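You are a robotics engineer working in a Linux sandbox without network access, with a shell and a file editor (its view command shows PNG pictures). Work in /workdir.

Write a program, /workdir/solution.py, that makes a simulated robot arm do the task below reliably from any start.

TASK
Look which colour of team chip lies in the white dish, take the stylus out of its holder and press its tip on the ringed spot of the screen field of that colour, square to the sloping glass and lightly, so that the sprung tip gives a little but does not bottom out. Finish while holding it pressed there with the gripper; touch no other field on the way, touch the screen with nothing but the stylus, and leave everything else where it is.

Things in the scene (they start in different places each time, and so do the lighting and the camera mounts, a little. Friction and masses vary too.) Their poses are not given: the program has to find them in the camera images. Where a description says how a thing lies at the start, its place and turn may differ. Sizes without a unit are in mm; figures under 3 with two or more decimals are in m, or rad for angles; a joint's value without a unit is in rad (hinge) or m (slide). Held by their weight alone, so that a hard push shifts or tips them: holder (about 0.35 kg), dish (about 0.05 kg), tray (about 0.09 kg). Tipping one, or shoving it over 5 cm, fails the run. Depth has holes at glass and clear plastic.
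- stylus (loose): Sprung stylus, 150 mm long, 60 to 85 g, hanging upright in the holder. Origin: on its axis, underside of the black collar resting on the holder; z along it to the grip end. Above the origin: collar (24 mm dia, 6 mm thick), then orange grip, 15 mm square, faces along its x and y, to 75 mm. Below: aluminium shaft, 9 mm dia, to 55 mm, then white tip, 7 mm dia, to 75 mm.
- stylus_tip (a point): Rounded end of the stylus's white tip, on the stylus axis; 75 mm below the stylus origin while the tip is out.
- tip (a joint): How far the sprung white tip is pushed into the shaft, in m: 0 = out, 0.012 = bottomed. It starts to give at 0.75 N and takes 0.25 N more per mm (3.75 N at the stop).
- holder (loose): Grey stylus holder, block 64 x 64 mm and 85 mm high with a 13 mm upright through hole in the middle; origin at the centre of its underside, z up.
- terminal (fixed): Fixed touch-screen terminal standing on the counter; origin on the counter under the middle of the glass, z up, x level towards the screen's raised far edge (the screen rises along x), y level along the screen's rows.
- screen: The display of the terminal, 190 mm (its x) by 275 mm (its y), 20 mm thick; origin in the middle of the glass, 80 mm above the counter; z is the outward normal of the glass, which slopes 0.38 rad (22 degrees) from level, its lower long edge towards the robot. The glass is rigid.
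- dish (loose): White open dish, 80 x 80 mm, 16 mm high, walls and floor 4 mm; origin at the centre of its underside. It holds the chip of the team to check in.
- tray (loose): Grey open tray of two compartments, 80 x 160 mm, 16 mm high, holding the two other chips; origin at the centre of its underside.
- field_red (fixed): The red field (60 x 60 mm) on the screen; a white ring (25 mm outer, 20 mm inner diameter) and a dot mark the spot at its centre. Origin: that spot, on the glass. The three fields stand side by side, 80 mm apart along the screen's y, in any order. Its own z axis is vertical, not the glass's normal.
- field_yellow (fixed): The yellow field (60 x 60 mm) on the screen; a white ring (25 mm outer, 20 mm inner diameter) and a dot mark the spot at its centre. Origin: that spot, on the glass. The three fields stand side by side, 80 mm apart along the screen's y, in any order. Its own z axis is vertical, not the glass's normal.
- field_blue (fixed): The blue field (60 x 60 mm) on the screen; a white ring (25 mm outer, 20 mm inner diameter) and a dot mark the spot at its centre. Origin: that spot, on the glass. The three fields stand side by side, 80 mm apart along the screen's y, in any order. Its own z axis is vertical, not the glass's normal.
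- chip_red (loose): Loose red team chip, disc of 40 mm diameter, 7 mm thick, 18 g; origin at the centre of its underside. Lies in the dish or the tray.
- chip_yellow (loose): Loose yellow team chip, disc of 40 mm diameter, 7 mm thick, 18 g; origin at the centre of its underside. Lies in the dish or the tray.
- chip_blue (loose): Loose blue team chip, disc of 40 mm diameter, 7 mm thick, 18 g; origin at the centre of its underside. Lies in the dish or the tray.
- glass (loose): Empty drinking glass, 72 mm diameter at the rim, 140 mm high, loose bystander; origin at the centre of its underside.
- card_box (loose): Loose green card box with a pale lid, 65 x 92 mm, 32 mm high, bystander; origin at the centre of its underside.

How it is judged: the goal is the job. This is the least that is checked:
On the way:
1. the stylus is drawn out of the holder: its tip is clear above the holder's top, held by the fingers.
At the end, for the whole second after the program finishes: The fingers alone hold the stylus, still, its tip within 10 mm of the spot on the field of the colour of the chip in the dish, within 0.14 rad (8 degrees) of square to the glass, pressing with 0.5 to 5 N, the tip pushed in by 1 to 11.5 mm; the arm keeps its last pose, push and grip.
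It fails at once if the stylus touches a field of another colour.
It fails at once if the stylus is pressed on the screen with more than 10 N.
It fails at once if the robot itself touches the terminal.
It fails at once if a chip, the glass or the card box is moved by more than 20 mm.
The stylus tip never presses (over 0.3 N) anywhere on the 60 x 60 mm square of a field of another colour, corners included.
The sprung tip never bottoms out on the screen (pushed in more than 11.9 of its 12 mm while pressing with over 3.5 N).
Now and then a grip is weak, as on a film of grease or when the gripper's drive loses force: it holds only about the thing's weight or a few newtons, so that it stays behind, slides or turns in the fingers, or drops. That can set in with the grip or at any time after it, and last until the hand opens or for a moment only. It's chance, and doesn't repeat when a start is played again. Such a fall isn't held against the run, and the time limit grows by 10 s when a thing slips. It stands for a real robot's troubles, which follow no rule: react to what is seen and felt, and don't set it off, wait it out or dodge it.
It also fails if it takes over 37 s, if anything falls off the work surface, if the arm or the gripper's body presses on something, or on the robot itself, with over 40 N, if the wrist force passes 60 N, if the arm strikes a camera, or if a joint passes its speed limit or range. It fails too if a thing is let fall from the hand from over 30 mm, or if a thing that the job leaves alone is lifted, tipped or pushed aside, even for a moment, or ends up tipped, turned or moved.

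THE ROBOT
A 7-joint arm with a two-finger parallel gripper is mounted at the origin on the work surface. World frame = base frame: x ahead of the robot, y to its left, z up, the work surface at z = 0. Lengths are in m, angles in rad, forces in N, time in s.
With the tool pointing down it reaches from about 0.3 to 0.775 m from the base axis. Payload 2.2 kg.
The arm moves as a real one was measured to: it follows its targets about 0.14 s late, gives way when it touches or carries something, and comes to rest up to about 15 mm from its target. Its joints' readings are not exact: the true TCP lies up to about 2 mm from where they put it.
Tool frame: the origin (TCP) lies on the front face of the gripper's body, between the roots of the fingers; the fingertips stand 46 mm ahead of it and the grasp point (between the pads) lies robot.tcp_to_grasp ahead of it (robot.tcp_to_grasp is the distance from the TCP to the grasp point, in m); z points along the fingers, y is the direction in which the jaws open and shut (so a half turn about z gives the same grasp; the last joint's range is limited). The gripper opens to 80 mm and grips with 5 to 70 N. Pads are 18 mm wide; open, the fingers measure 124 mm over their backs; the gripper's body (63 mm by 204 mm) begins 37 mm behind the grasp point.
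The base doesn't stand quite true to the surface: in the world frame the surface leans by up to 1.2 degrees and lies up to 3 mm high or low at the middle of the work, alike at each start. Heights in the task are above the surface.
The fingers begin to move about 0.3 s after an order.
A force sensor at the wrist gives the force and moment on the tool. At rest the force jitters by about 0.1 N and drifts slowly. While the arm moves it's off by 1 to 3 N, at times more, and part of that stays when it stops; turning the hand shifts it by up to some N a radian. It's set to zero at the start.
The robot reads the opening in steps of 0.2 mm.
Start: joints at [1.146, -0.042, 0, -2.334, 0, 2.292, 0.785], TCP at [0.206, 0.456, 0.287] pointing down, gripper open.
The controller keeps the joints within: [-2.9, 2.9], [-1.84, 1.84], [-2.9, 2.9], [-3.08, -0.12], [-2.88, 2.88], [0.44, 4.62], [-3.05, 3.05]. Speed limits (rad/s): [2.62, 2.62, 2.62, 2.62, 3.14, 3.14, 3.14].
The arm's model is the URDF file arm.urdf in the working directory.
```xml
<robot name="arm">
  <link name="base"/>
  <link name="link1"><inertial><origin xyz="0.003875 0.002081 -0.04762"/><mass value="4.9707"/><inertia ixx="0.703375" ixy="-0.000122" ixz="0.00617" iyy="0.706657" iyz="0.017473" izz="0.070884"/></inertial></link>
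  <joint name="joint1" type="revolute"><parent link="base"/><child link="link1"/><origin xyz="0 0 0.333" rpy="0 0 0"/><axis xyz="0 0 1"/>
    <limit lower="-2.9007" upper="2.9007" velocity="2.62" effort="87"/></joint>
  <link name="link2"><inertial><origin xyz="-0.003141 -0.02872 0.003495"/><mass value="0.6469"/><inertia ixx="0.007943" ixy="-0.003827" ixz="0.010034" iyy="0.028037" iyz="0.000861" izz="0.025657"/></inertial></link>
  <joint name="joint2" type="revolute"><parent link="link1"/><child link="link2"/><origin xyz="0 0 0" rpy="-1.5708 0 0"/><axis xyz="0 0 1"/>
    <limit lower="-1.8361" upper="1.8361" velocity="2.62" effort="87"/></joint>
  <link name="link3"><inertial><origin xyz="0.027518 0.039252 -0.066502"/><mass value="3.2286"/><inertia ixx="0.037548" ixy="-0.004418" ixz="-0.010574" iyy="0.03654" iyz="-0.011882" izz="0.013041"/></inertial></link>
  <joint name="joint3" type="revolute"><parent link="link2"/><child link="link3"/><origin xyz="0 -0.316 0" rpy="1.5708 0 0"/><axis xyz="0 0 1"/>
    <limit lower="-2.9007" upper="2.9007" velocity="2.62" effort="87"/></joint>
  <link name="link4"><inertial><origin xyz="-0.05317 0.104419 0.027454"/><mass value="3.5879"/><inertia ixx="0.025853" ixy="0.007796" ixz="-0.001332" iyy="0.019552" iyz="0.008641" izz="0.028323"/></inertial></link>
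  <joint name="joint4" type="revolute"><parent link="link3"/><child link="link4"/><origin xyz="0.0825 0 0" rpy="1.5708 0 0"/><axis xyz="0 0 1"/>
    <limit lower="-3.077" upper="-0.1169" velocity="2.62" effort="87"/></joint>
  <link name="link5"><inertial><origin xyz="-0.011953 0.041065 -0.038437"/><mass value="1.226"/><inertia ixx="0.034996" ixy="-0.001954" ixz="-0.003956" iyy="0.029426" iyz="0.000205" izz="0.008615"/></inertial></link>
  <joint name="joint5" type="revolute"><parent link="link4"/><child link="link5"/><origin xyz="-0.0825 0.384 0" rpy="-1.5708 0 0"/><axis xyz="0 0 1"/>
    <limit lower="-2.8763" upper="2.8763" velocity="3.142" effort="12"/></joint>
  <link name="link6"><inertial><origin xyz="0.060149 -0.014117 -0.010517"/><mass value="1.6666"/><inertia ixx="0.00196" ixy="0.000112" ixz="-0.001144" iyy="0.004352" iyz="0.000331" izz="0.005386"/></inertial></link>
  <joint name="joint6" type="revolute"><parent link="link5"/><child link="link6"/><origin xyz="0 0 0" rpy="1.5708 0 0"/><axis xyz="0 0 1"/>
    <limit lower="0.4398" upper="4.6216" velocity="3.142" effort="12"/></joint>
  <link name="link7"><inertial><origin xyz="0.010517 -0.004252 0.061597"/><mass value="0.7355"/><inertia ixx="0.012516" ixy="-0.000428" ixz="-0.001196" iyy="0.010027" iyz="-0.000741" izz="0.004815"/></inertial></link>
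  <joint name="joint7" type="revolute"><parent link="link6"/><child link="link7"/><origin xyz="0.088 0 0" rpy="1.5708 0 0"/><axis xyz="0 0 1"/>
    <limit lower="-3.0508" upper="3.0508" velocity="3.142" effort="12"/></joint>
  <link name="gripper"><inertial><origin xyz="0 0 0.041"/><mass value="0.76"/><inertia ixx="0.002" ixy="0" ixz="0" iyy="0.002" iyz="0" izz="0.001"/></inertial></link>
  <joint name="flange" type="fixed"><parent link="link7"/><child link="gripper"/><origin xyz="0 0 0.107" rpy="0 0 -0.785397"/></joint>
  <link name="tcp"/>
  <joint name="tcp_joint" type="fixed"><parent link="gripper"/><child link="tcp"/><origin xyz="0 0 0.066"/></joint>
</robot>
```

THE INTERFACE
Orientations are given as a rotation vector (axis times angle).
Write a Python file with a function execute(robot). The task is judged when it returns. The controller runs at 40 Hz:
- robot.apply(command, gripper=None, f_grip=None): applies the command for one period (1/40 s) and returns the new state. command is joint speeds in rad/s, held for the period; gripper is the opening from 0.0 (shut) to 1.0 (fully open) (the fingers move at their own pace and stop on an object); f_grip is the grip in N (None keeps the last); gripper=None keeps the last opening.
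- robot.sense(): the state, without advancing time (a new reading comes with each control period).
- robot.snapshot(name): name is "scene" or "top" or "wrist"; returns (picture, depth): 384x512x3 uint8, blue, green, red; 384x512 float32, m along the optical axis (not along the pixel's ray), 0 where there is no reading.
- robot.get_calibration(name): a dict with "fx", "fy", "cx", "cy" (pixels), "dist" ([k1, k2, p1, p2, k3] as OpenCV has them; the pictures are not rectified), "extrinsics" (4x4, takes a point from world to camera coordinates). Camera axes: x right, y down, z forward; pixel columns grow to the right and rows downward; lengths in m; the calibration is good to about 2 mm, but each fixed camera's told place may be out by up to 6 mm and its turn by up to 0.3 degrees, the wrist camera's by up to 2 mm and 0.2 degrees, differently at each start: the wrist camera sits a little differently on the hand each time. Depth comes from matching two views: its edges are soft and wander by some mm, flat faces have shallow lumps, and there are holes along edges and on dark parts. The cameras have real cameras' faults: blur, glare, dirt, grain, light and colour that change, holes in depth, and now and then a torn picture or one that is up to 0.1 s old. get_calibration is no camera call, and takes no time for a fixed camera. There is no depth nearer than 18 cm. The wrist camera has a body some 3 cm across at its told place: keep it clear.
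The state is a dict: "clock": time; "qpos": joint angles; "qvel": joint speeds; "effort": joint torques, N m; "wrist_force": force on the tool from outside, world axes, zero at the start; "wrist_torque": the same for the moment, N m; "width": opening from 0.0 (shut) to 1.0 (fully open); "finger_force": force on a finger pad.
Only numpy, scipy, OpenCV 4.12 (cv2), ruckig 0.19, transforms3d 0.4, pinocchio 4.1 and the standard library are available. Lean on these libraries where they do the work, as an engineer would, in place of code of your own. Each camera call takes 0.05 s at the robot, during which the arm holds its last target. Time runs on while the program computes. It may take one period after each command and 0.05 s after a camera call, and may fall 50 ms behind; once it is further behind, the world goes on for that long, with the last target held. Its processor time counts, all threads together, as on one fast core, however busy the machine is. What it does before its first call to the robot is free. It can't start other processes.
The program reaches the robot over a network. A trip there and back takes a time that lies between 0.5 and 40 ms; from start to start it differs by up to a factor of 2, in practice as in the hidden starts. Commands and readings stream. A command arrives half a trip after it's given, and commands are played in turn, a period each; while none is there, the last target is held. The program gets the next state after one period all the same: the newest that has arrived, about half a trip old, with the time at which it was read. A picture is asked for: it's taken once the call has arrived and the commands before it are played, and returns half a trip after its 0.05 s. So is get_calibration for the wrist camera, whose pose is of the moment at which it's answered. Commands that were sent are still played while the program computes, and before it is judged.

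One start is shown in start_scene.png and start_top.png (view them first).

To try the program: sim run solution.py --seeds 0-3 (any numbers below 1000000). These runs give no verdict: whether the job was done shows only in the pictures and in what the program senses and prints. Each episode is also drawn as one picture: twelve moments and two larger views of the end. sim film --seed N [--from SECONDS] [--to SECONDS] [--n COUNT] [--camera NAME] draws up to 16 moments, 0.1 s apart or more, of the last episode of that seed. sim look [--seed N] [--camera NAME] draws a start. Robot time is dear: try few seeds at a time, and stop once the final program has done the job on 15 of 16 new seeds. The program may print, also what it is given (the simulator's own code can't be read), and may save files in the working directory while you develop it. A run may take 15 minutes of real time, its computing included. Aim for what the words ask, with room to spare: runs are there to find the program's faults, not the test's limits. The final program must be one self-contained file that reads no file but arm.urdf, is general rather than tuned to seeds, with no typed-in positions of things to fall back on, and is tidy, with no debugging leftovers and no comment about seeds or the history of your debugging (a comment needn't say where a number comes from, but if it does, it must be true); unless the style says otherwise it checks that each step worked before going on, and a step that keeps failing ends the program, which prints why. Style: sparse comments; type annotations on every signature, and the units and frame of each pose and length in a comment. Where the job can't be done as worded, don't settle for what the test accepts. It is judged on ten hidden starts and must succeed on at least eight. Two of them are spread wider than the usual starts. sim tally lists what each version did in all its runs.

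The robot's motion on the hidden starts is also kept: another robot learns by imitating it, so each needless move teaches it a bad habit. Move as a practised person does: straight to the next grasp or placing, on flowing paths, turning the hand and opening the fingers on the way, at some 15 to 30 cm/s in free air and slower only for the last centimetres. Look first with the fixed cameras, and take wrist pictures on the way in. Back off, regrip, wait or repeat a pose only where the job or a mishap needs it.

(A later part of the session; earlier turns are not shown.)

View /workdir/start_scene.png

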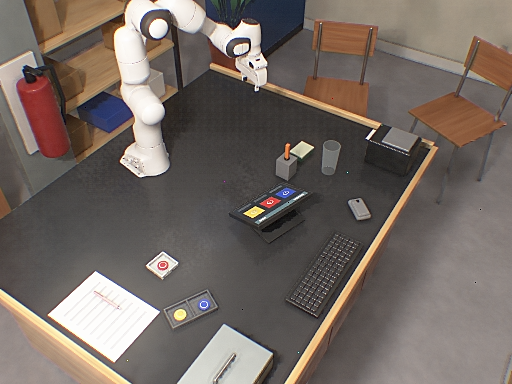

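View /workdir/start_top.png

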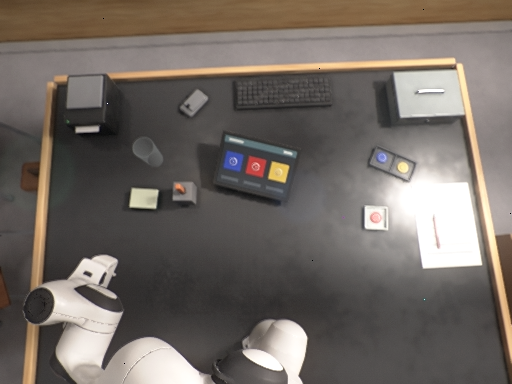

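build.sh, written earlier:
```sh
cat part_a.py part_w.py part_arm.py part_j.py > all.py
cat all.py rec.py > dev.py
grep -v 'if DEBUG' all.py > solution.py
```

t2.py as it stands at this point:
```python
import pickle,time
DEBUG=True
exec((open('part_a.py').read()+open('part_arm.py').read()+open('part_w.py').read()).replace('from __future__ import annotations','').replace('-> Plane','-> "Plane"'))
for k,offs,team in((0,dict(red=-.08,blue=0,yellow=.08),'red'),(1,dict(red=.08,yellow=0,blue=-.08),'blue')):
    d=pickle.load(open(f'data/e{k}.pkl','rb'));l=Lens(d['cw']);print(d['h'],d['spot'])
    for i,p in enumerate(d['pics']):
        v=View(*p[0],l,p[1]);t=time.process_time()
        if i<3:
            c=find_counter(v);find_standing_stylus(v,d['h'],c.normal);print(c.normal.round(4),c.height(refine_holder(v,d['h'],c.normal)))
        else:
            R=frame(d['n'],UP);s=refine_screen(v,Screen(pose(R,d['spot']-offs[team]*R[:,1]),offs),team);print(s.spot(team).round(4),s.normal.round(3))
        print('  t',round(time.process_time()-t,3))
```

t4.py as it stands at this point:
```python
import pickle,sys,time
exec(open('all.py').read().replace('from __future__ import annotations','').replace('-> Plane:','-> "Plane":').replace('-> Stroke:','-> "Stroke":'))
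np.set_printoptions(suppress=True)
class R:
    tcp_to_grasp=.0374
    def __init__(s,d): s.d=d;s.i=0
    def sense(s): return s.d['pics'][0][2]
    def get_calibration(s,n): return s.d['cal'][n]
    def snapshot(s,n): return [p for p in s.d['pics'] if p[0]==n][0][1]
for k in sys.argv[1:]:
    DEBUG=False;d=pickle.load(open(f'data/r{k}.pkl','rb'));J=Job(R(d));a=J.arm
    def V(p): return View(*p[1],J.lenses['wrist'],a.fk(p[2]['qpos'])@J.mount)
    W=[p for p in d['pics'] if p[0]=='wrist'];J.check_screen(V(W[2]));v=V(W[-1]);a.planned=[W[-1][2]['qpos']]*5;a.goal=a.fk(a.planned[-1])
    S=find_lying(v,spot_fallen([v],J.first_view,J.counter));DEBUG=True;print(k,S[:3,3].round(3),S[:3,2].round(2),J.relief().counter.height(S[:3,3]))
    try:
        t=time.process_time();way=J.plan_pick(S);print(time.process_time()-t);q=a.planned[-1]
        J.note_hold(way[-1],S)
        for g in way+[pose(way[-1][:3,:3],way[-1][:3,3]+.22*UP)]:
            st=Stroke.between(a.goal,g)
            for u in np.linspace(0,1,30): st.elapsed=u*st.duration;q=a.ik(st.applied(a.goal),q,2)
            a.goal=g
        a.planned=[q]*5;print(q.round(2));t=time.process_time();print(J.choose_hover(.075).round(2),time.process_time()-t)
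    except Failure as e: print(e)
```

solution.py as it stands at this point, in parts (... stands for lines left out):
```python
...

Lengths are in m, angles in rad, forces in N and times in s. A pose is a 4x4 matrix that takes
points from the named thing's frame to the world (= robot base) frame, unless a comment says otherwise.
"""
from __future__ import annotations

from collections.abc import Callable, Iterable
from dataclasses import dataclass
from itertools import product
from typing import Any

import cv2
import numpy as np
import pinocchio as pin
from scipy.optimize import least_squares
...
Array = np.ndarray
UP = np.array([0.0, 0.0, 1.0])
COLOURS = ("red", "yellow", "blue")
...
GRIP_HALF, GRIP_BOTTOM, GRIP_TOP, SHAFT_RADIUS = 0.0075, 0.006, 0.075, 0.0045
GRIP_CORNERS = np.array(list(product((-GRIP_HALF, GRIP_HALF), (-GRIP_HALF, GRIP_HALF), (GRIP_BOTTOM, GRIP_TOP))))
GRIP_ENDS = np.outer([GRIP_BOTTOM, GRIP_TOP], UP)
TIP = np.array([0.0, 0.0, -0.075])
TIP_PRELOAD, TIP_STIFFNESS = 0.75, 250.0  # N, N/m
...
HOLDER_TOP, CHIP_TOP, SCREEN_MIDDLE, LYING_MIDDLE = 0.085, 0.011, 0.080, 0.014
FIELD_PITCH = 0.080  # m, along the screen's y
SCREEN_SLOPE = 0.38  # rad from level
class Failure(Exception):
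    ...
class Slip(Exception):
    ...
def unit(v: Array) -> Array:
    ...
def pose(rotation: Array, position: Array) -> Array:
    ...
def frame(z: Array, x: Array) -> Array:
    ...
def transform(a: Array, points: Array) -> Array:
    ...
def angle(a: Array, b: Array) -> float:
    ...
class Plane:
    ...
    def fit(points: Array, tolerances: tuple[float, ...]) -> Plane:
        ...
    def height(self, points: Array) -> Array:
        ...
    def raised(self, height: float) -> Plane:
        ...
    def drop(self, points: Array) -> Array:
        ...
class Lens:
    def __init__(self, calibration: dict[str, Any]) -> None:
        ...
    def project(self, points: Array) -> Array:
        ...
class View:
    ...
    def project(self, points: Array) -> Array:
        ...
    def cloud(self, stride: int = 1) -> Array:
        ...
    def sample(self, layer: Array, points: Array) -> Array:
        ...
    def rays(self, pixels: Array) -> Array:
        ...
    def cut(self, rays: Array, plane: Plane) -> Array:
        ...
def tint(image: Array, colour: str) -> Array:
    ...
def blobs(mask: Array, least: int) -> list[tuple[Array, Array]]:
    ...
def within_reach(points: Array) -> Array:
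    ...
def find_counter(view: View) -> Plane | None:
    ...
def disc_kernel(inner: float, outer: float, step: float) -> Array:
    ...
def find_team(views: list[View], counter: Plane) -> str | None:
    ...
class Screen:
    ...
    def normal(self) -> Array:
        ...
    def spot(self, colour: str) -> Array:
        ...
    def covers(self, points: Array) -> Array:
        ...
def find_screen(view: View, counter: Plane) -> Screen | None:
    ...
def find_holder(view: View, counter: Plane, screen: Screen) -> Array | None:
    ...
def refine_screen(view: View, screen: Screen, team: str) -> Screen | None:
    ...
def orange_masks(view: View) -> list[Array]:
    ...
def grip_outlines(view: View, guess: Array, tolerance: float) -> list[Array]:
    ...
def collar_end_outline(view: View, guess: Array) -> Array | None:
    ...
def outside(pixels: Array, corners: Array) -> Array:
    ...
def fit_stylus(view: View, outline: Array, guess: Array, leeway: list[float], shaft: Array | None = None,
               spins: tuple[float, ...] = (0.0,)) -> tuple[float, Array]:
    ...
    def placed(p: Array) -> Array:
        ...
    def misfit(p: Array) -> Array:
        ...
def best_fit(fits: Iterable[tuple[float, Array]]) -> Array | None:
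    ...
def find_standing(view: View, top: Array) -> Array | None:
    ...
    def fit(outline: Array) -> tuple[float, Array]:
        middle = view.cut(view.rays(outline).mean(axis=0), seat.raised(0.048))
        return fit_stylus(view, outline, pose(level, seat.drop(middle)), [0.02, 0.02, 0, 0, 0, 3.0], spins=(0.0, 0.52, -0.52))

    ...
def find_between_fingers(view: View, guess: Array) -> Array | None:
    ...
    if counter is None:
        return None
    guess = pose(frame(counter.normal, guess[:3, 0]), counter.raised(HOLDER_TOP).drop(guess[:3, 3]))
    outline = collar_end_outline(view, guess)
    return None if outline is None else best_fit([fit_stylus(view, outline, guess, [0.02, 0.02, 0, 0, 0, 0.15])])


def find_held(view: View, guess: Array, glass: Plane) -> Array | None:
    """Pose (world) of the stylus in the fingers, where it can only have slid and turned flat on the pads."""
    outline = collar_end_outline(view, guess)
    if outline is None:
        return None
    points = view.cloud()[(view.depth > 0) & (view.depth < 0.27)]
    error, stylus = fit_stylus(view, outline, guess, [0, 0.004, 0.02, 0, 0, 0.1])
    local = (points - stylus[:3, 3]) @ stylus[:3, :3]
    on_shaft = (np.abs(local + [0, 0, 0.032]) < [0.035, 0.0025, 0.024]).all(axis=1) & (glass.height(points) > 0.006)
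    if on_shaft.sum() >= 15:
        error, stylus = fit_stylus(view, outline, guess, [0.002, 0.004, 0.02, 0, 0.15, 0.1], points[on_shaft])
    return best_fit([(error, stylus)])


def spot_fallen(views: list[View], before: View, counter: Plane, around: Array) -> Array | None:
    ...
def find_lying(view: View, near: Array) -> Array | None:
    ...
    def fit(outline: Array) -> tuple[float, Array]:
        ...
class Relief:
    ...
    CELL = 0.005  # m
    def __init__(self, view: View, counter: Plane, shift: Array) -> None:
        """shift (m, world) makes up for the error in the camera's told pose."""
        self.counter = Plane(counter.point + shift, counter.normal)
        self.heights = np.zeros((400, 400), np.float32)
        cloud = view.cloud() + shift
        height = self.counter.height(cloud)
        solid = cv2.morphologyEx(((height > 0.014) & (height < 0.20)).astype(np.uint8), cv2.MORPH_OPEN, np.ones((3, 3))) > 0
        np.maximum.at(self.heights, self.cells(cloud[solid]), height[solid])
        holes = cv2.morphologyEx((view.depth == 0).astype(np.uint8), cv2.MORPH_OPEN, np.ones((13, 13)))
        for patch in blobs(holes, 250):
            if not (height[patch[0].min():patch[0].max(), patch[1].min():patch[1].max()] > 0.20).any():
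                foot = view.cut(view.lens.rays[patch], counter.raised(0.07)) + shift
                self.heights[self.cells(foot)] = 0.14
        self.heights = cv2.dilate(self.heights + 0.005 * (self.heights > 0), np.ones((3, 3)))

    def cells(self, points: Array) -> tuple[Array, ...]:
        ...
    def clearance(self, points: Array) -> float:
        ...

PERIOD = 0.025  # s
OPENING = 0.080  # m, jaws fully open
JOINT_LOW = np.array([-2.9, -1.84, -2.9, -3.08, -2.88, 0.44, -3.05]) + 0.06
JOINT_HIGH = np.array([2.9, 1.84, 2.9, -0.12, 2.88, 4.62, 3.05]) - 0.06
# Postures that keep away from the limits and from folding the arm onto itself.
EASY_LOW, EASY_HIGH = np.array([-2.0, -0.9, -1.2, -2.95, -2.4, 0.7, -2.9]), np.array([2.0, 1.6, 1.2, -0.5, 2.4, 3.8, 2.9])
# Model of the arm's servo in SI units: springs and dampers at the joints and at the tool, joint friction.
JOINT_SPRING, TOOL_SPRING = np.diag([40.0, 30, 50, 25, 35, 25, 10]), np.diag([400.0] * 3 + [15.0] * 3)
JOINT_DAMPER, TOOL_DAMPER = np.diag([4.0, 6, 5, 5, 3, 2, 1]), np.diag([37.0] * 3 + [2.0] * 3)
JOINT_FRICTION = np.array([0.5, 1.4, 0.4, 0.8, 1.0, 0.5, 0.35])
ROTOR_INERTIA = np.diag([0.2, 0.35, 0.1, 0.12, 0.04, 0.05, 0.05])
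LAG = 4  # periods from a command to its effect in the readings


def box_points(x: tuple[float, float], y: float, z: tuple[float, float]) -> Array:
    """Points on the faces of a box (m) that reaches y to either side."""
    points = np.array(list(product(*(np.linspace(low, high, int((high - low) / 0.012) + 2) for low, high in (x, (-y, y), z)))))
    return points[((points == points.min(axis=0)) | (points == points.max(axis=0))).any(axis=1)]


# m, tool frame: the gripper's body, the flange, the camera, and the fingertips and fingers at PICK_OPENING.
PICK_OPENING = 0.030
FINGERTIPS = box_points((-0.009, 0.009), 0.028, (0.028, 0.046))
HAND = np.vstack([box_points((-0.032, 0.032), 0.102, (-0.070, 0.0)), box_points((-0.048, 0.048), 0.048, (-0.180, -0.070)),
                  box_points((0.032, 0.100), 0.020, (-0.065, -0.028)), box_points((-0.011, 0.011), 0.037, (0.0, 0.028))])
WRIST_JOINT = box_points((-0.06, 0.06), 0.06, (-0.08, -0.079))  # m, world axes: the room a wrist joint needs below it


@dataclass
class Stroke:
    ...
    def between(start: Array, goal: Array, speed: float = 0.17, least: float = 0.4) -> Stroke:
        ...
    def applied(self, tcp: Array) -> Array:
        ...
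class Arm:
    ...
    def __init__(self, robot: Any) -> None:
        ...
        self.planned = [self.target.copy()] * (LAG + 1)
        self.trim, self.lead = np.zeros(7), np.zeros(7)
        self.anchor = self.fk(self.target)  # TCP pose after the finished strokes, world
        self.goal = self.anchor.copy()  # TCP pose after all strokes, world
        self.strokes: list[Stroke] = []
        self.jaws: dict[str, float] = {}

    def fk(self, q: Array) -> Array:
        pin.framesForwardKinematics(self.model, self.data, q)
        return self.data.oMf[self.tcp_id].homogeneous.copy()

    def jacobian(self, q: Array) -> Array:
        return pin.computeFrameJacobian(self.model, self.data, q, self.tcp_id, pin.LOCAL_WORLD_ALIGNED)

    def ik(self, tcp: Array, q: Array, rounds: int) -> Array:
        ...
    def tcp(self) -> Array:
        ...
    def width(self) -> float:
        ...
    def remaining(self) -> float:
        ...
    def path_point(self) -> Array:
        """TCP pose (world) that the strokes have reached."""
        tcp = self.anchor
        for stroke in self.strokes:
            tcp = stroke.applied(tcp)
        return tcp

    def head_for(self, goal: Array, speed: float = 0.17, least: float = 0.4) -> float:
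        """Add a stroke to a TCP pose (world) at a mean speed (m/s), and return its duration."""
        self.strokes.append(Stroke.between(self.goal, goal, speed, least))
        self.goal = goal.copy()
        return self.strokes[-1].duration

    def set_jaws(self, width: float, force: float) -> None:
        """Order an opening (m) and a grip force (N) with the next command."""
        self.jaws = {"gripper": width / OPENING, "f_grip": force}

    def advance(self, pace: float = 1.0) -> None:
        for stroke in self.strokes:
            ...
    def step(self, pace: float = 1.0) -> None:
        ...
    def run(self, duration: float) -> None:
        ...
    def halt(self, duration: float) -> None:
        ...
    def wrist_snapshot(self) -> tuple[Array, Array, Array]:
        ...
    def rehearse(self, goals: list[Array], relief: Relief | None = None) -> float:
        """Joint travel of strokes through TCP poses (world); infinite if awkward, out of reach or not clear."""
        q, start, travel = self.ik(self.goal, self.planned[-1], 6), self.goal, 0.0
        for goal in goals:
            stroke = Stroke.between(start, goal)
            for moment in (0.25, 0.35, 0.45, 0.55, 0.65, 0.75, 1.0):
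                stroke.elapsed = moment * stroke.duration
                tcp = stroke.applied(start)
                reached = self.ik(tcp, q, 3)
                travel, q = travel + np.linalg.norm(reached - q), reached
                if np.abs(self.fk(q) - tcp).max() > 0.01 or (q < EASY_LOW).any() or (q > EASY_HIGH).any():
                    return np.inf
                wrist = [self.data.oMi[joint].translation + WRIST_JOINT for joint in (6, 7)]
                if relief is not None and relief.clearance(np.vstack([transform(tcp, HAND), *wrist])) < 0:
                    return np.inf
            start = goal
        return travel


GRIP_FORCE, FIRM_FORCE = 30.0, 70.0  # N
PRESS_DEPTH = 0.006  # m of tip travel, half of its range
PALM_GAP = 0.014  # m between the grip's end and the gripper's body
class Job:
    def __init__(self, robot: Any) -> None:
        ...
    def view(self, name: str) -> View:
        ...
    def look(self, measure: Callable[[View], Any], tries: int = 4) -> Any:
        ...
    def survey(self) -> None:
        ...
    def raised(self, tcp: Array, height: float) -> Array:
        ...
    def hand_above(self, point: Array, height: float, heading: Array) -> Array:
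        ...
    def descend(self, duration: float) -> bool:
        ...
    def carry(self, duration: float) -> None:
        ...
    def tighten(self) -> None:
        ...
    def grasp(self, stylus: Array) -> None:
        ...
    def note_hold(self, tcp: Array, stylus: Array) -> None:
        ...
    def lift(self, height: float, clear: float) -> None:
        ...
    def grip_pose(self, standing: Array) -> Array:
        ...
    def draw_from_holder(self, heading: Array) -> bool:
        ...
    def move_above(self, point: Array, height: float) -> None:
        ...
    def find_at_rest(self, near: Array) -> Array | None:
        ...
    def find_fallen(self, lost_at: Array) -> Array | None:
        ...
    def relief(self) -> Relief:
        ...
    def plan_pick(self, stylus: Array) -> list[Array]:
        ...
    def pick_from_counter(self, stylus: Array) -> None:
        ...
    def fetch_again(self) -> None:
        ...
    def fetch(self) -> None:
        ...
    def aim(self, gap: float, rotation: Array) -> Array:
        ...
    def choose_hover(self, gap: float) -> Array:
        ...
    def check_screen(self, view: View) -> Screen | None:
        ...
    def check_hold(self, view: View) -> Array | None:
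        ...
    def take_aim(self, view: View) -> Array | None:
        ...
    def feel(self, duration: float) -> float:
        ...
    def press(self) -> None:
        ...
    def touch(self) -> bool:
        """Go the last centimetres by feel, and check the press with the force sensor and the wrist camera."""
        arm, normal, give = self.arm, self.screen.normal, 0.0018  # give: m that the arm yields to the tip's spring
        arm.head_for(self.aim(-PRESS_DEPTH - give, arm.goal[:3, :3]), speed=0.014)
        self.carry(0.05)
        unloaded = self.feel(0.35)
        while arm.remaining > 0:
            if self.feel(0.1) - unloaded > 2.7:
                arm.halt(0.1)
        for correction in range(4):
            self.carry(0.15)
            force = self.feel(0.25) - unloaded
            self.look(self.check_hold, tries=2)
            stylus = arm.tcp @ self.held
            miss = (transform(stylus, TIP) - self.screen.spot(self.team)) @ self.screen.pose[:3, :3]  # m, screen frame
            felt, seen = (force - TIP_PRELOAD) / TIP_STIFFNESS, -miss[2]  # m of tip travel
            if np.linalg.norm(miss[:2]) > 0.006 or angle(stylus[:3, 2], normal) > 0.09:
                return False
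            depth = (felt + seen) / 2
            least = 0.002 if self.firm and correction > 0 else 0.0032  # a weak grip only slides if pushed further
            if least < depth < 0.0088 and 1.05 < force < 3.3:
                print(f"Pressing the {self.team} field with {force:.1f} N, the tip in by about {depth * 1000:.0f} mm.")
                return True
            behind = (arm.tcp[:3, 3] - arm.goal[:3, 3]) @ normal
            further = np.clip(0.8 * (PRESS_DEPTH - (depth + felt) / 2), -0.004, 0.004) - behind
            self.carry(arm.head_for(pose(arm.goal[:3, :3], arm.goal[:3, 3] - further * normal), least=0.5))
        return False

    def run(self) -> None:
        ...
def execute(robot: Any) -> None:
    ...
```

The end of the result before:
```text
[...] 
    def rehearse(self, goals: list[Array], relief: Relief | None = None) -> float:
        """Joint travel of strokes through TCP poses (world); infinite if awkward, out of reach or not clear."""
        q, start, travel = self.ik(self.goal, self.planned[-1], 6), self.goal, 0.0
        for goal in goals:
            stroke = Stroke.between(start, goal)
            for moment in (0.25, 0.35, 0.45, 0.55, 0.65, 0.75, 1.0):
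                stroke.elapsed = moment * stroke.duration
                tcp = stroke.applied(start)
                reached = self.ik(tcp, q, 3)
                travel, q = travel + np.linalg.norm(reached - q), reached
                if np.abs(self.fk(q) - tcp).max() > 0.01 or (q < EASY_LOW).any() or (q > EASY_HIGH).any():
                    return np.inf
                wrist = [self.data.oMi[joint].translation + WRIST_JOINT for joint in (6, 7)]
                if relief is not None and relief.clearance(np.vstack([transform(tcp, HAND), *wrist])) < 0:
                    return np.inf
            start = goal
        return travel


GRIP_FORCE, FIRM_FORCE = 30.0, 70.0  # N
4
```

```bash
cd /workdir; python3 - <<'E'
s=open('part_arm.py').read()
i,j=s.index("    def head_for"),s.index("    def set_jaws")
s=s[:i]+'''    def trace(self, start: Array, stroke: Stroke, q: Array) -> list[Array]:
        """Joint angles at even times along a stroke from a TCP pose (world) that is held near q."""
        path = [self.ik(start, q, 4)]
        for elapsed in np.linspace(0.0, stroke.duration, 13)[1:]:
            path.append(self.ik(replace(stroke, elapsed=elapsed).applied(start), path[-1], 2))
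        return path

    def head_for(self, goal: Array, speed: float = 0.17, least: float = 0.4) -> float:
        """Add a stroke to a TCP pose (world) at a mean speed (m/s), slower if a joint needs it; return its duration."""
        stroke = Stroke.between(self.goal, goal, speed, least)
        steps = np.abs(np.diff(self.trace(self.goal, stroke, self.planned[-1]), axis=0))
        stroke.duration = max(stroke.duration, steps.max() * len(steps) / EASY_SPEED)
        self.strokes.append(stroke)
        self.goal = goal.copy()
        return stroke.duration

'''+s[j:]
s=s[:s.index("        q, start, travel = self.ik")]+'''        path, start = [self.planned[-1]], self.goal
        for goal in goals:
            path += self.trace(start, Stroke.between(start, goal), path[-1])
            if np.abs(self.fk(path[-1]) - goal).max() > 0.01:
                return np.inf
            start = goal
        for q in path[3:]:
            hand = transform(self.fk(q), HAND)
            wrist = [self.data.oMi[joint].translation + WRIST_JOINT for joint in (6, 7)]
            if (q < EASY_LOW).any() or (q > EASY_HIGH).any() or (relief and relief.clearance(np.vstack([hand, *wrist])) < 0):
                return np.inf
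        return float(np.linalg.norm(np.diff(path[1:], axis=0), axis=1).sum())
'''
s=s.replace("# Model of the arm","EASY_SPEED = 1.3  # rad/s\n# Model of the arm")
s=s.replace('''# m, tool frame: the gripper's body, the flange, the camera, and the fingertips and fingers at PICK_OPENING.
PICK_OPENING = 0.030
''','''PICK_OPENING = 0.030  # m, for a stylus on the counter
# m, tool frame, at that opening: the fingertips; the gripper's body, the flange, the camera and the finger roots.
''')
s=s.replace("""    points = np.array(list(product(*(np.linspace(low, high, int((high - low) / 0.012) + 2) for low, high in (x, (-y, y), z)))))
""","""    spans = [np.linspace(low, high, int((high - low) / 0.012) + 2) for low, high in (x, (-y, y), z)]
    points = np.array(list(product(*spans)))
""").replace("    def fk(self, q: Array) -> Array:\n",'    def fk(self, q: Array) -> Array:\n        """TCP pose, world."""\n')
open('part_arm.py','w').write(s)
a=open('part_a.py').read().replace("import dataclass","import dataclass, replace");open('part_a.py','w').write(a)
w=open('part_w.py').read()
w=w.replace("        return fit_stylus(view, outline, pose(level, seat.drop(middle)), [0.02, 0.02, 0, 0, 0, 3.0], spins=(0.0, 0.52, -0.52))","        guess = pose(level, seat.drop(middle))\n        return fit_stylus(view, outline, guess, [0.02, 0.02, 0, 0, 0, 3.0], spins=(0.0, 0.52, -0.52))")
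w=w.replace("""        solid = cv2.morphologyEx(((height > 0.014) & (height < 0.20)).astype(np.uint8), cv2.MORPH_OPEN, np.ones((3, 3))) > 0
""","""        solid = ((height > 0.014) & (height < 0.20)).astype(np.uint8)
        solid = cv2.morphologyEx(solid, cv2.MORPH_OPEN, np.ones((3, 3))) > 0
""").replace("def find_held(view: View, guess: Array, glass: Plane) -> Array | None:\n    \"\"\"Pose (world) of the stylus in the fingers, where it can only have slid and turned flat on the pads.","def find_held(view: View, guess: Array, glass: Plane) -> Array | None:\n    \"\"\"Pose (world) of the stylus in the fingers, which may have slid and turned on the pads from a guessed pose (world).")
open('part_w.py','w').write(w)
j=open('part_j.py').read()
j=j.replace("""            self.look(self.check_hold, tries=2)
""","""            if self.look(self.check_hold, tries=2) is None and force < 0.5 and correction > 0:
                raise Slip("the stylus is neither seen nor felt")
""")
open('part_j.py','w').write(j)
E
sh build.sh; OMP_NUM_THREADS=1 python3 t5.py; sed -i 's/spot_fallen(\[v\],J.first_view,J.counter)/spot_fallen([v],J.first_view,J.counter,a.goal[:3,3]*[1,1,0])/; s/replace(.-> Stroke:.,.-> "Stroke":.)/&/' t4.py; OMP_NUM_THREADS=1 python3 t4.py 24 21 | grep -e lying -e '^0' -e '\]\] '; sim run solution.py --seeds 100-107 | grep -v -e drawn -e printed
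```

```text
[0.65 0.22 0.08] [0.39 0.07 0.08] 0.4 [1.264 0.151 0.065 0.   ] [ 0.44 -0.45 -0.49 -3.02 -0.34  3.   -0.9 ]
[0.41 0.22 0.08] [ 0.53 -0.11  0.08] 0.08 [1.161 0.426 0.    0.413] [ 0.7  -0.   -0.87 -2.61  0.5   2.95 -1.53]
147 [1.33634702 0.42621103 0.06539622 1.21181774] [5.68177291e-01 5.01433523e-02 8.92168817e-08 0.00000000e+00]
lying grasp 0.4 -0.15 0.04 0.0 0.0063542477693455356
0.07827814299999991
 [ 0.    0.    0.    1.  ]] 0.08932186200000003
lying grasp 0.2 -0.3 0.04 0.0 0.005878807093739794
0.12064757000000004
 [ 0.    0.    0.    1.  ]] 0.08468542199999995
seed 100: ran (10.27 s, 0.28 s of it while the program computed)
  peaks (forces smoothed over 0.04 s; joint_speed as a share of its limit): {'wrist_N': 1.73, 'joint_speed': 0.45}
    The blue chip lies in the dish.
    Pressing the blue field with 2.0 N, the tip in by about 5 mm.
seed 101: ran (10.12 s, 0.07 s of it while the program computed)
  peaks (forces smoothed over 0.04 s; joint_speed as a share of its limit): {'wrist_N': 2.25, 'joint_speed': 0.38}
    The blue chip lies in the dish.
    Pressing the blue field with 1.9 N, the tip in by about 5 mm.
seed 102: ran (27.15 s, 0.31 s of it while the program computed)
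  peaks (forces smoothed over 0.04 s; joint_speed as a share of its limit): {'wrist_N': 2.09, 'joint_speed': 0.47}
    The yellow chip lies in the dish.
    At 10.3 s the grip gives way; gripping harder.
    At 14.8 s the stylus is neither seen nor felt.
    Stopped: the arm cannot point the stylus at the screen as it is held.
seed 103: ran (11.05 s, 0.07 s of it while the program computed)
  peaks (forces smoothed over 0.04 s; joint_speed as a share of its limit): {'wrist_N': 2.02, 'joint_speed': 0.41}
    The red chip lies in the dish.
    Pressing the red field with 2.0 N, the tip in by about 5 mm.
seed 104: ran (9.57 s, 0.07 s of it while the program computed)
  peaks (forces smoothed over 0.04 s; joint_speed as a share of its limit): {'wrist_N': 2.16, 'joint_speed': 0.23}
    The blue chip lies in the dish.
    Pressing the blue field with 1.5 N, the tip in by about 4 mm.
seed 105: ran (9.92 s, 0.15 s of it while the program computed)
  peaks (forces smoothed over 0.04 s; joint_speed as a share of its limit): {'wrist_N': 2.08, 'joint_speed': 0.44}
    The red chip lies in the dish.
    Pressing the red field with 2.2 N, the tip in by about 6 mm.
seed 106: ran (11.36 s, 0.07 s of it while the program computed)
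  peaks (forces smoothed over 0.04 s; joint_speed as a share of its limit): {'wrist_N': 2.29, 'joint_speed': 0.33}
    The blue chip lies in the dish.
    Pressing the blue field with 2.3 N, the tip in by about 6 mm.
seed 107: ran (10.79 s, 0.1 s of it while the program computed)
  peaks (forces smoothed over 0.04 s; joint_speed as a share of its limit): {'wrist_N': 2.05, 'joint_speed': 0.41}
    The blue chip lies in the dish.
    Pressing the blue field with 2.0 N, the tip in by about 5 mm.
8 run
```

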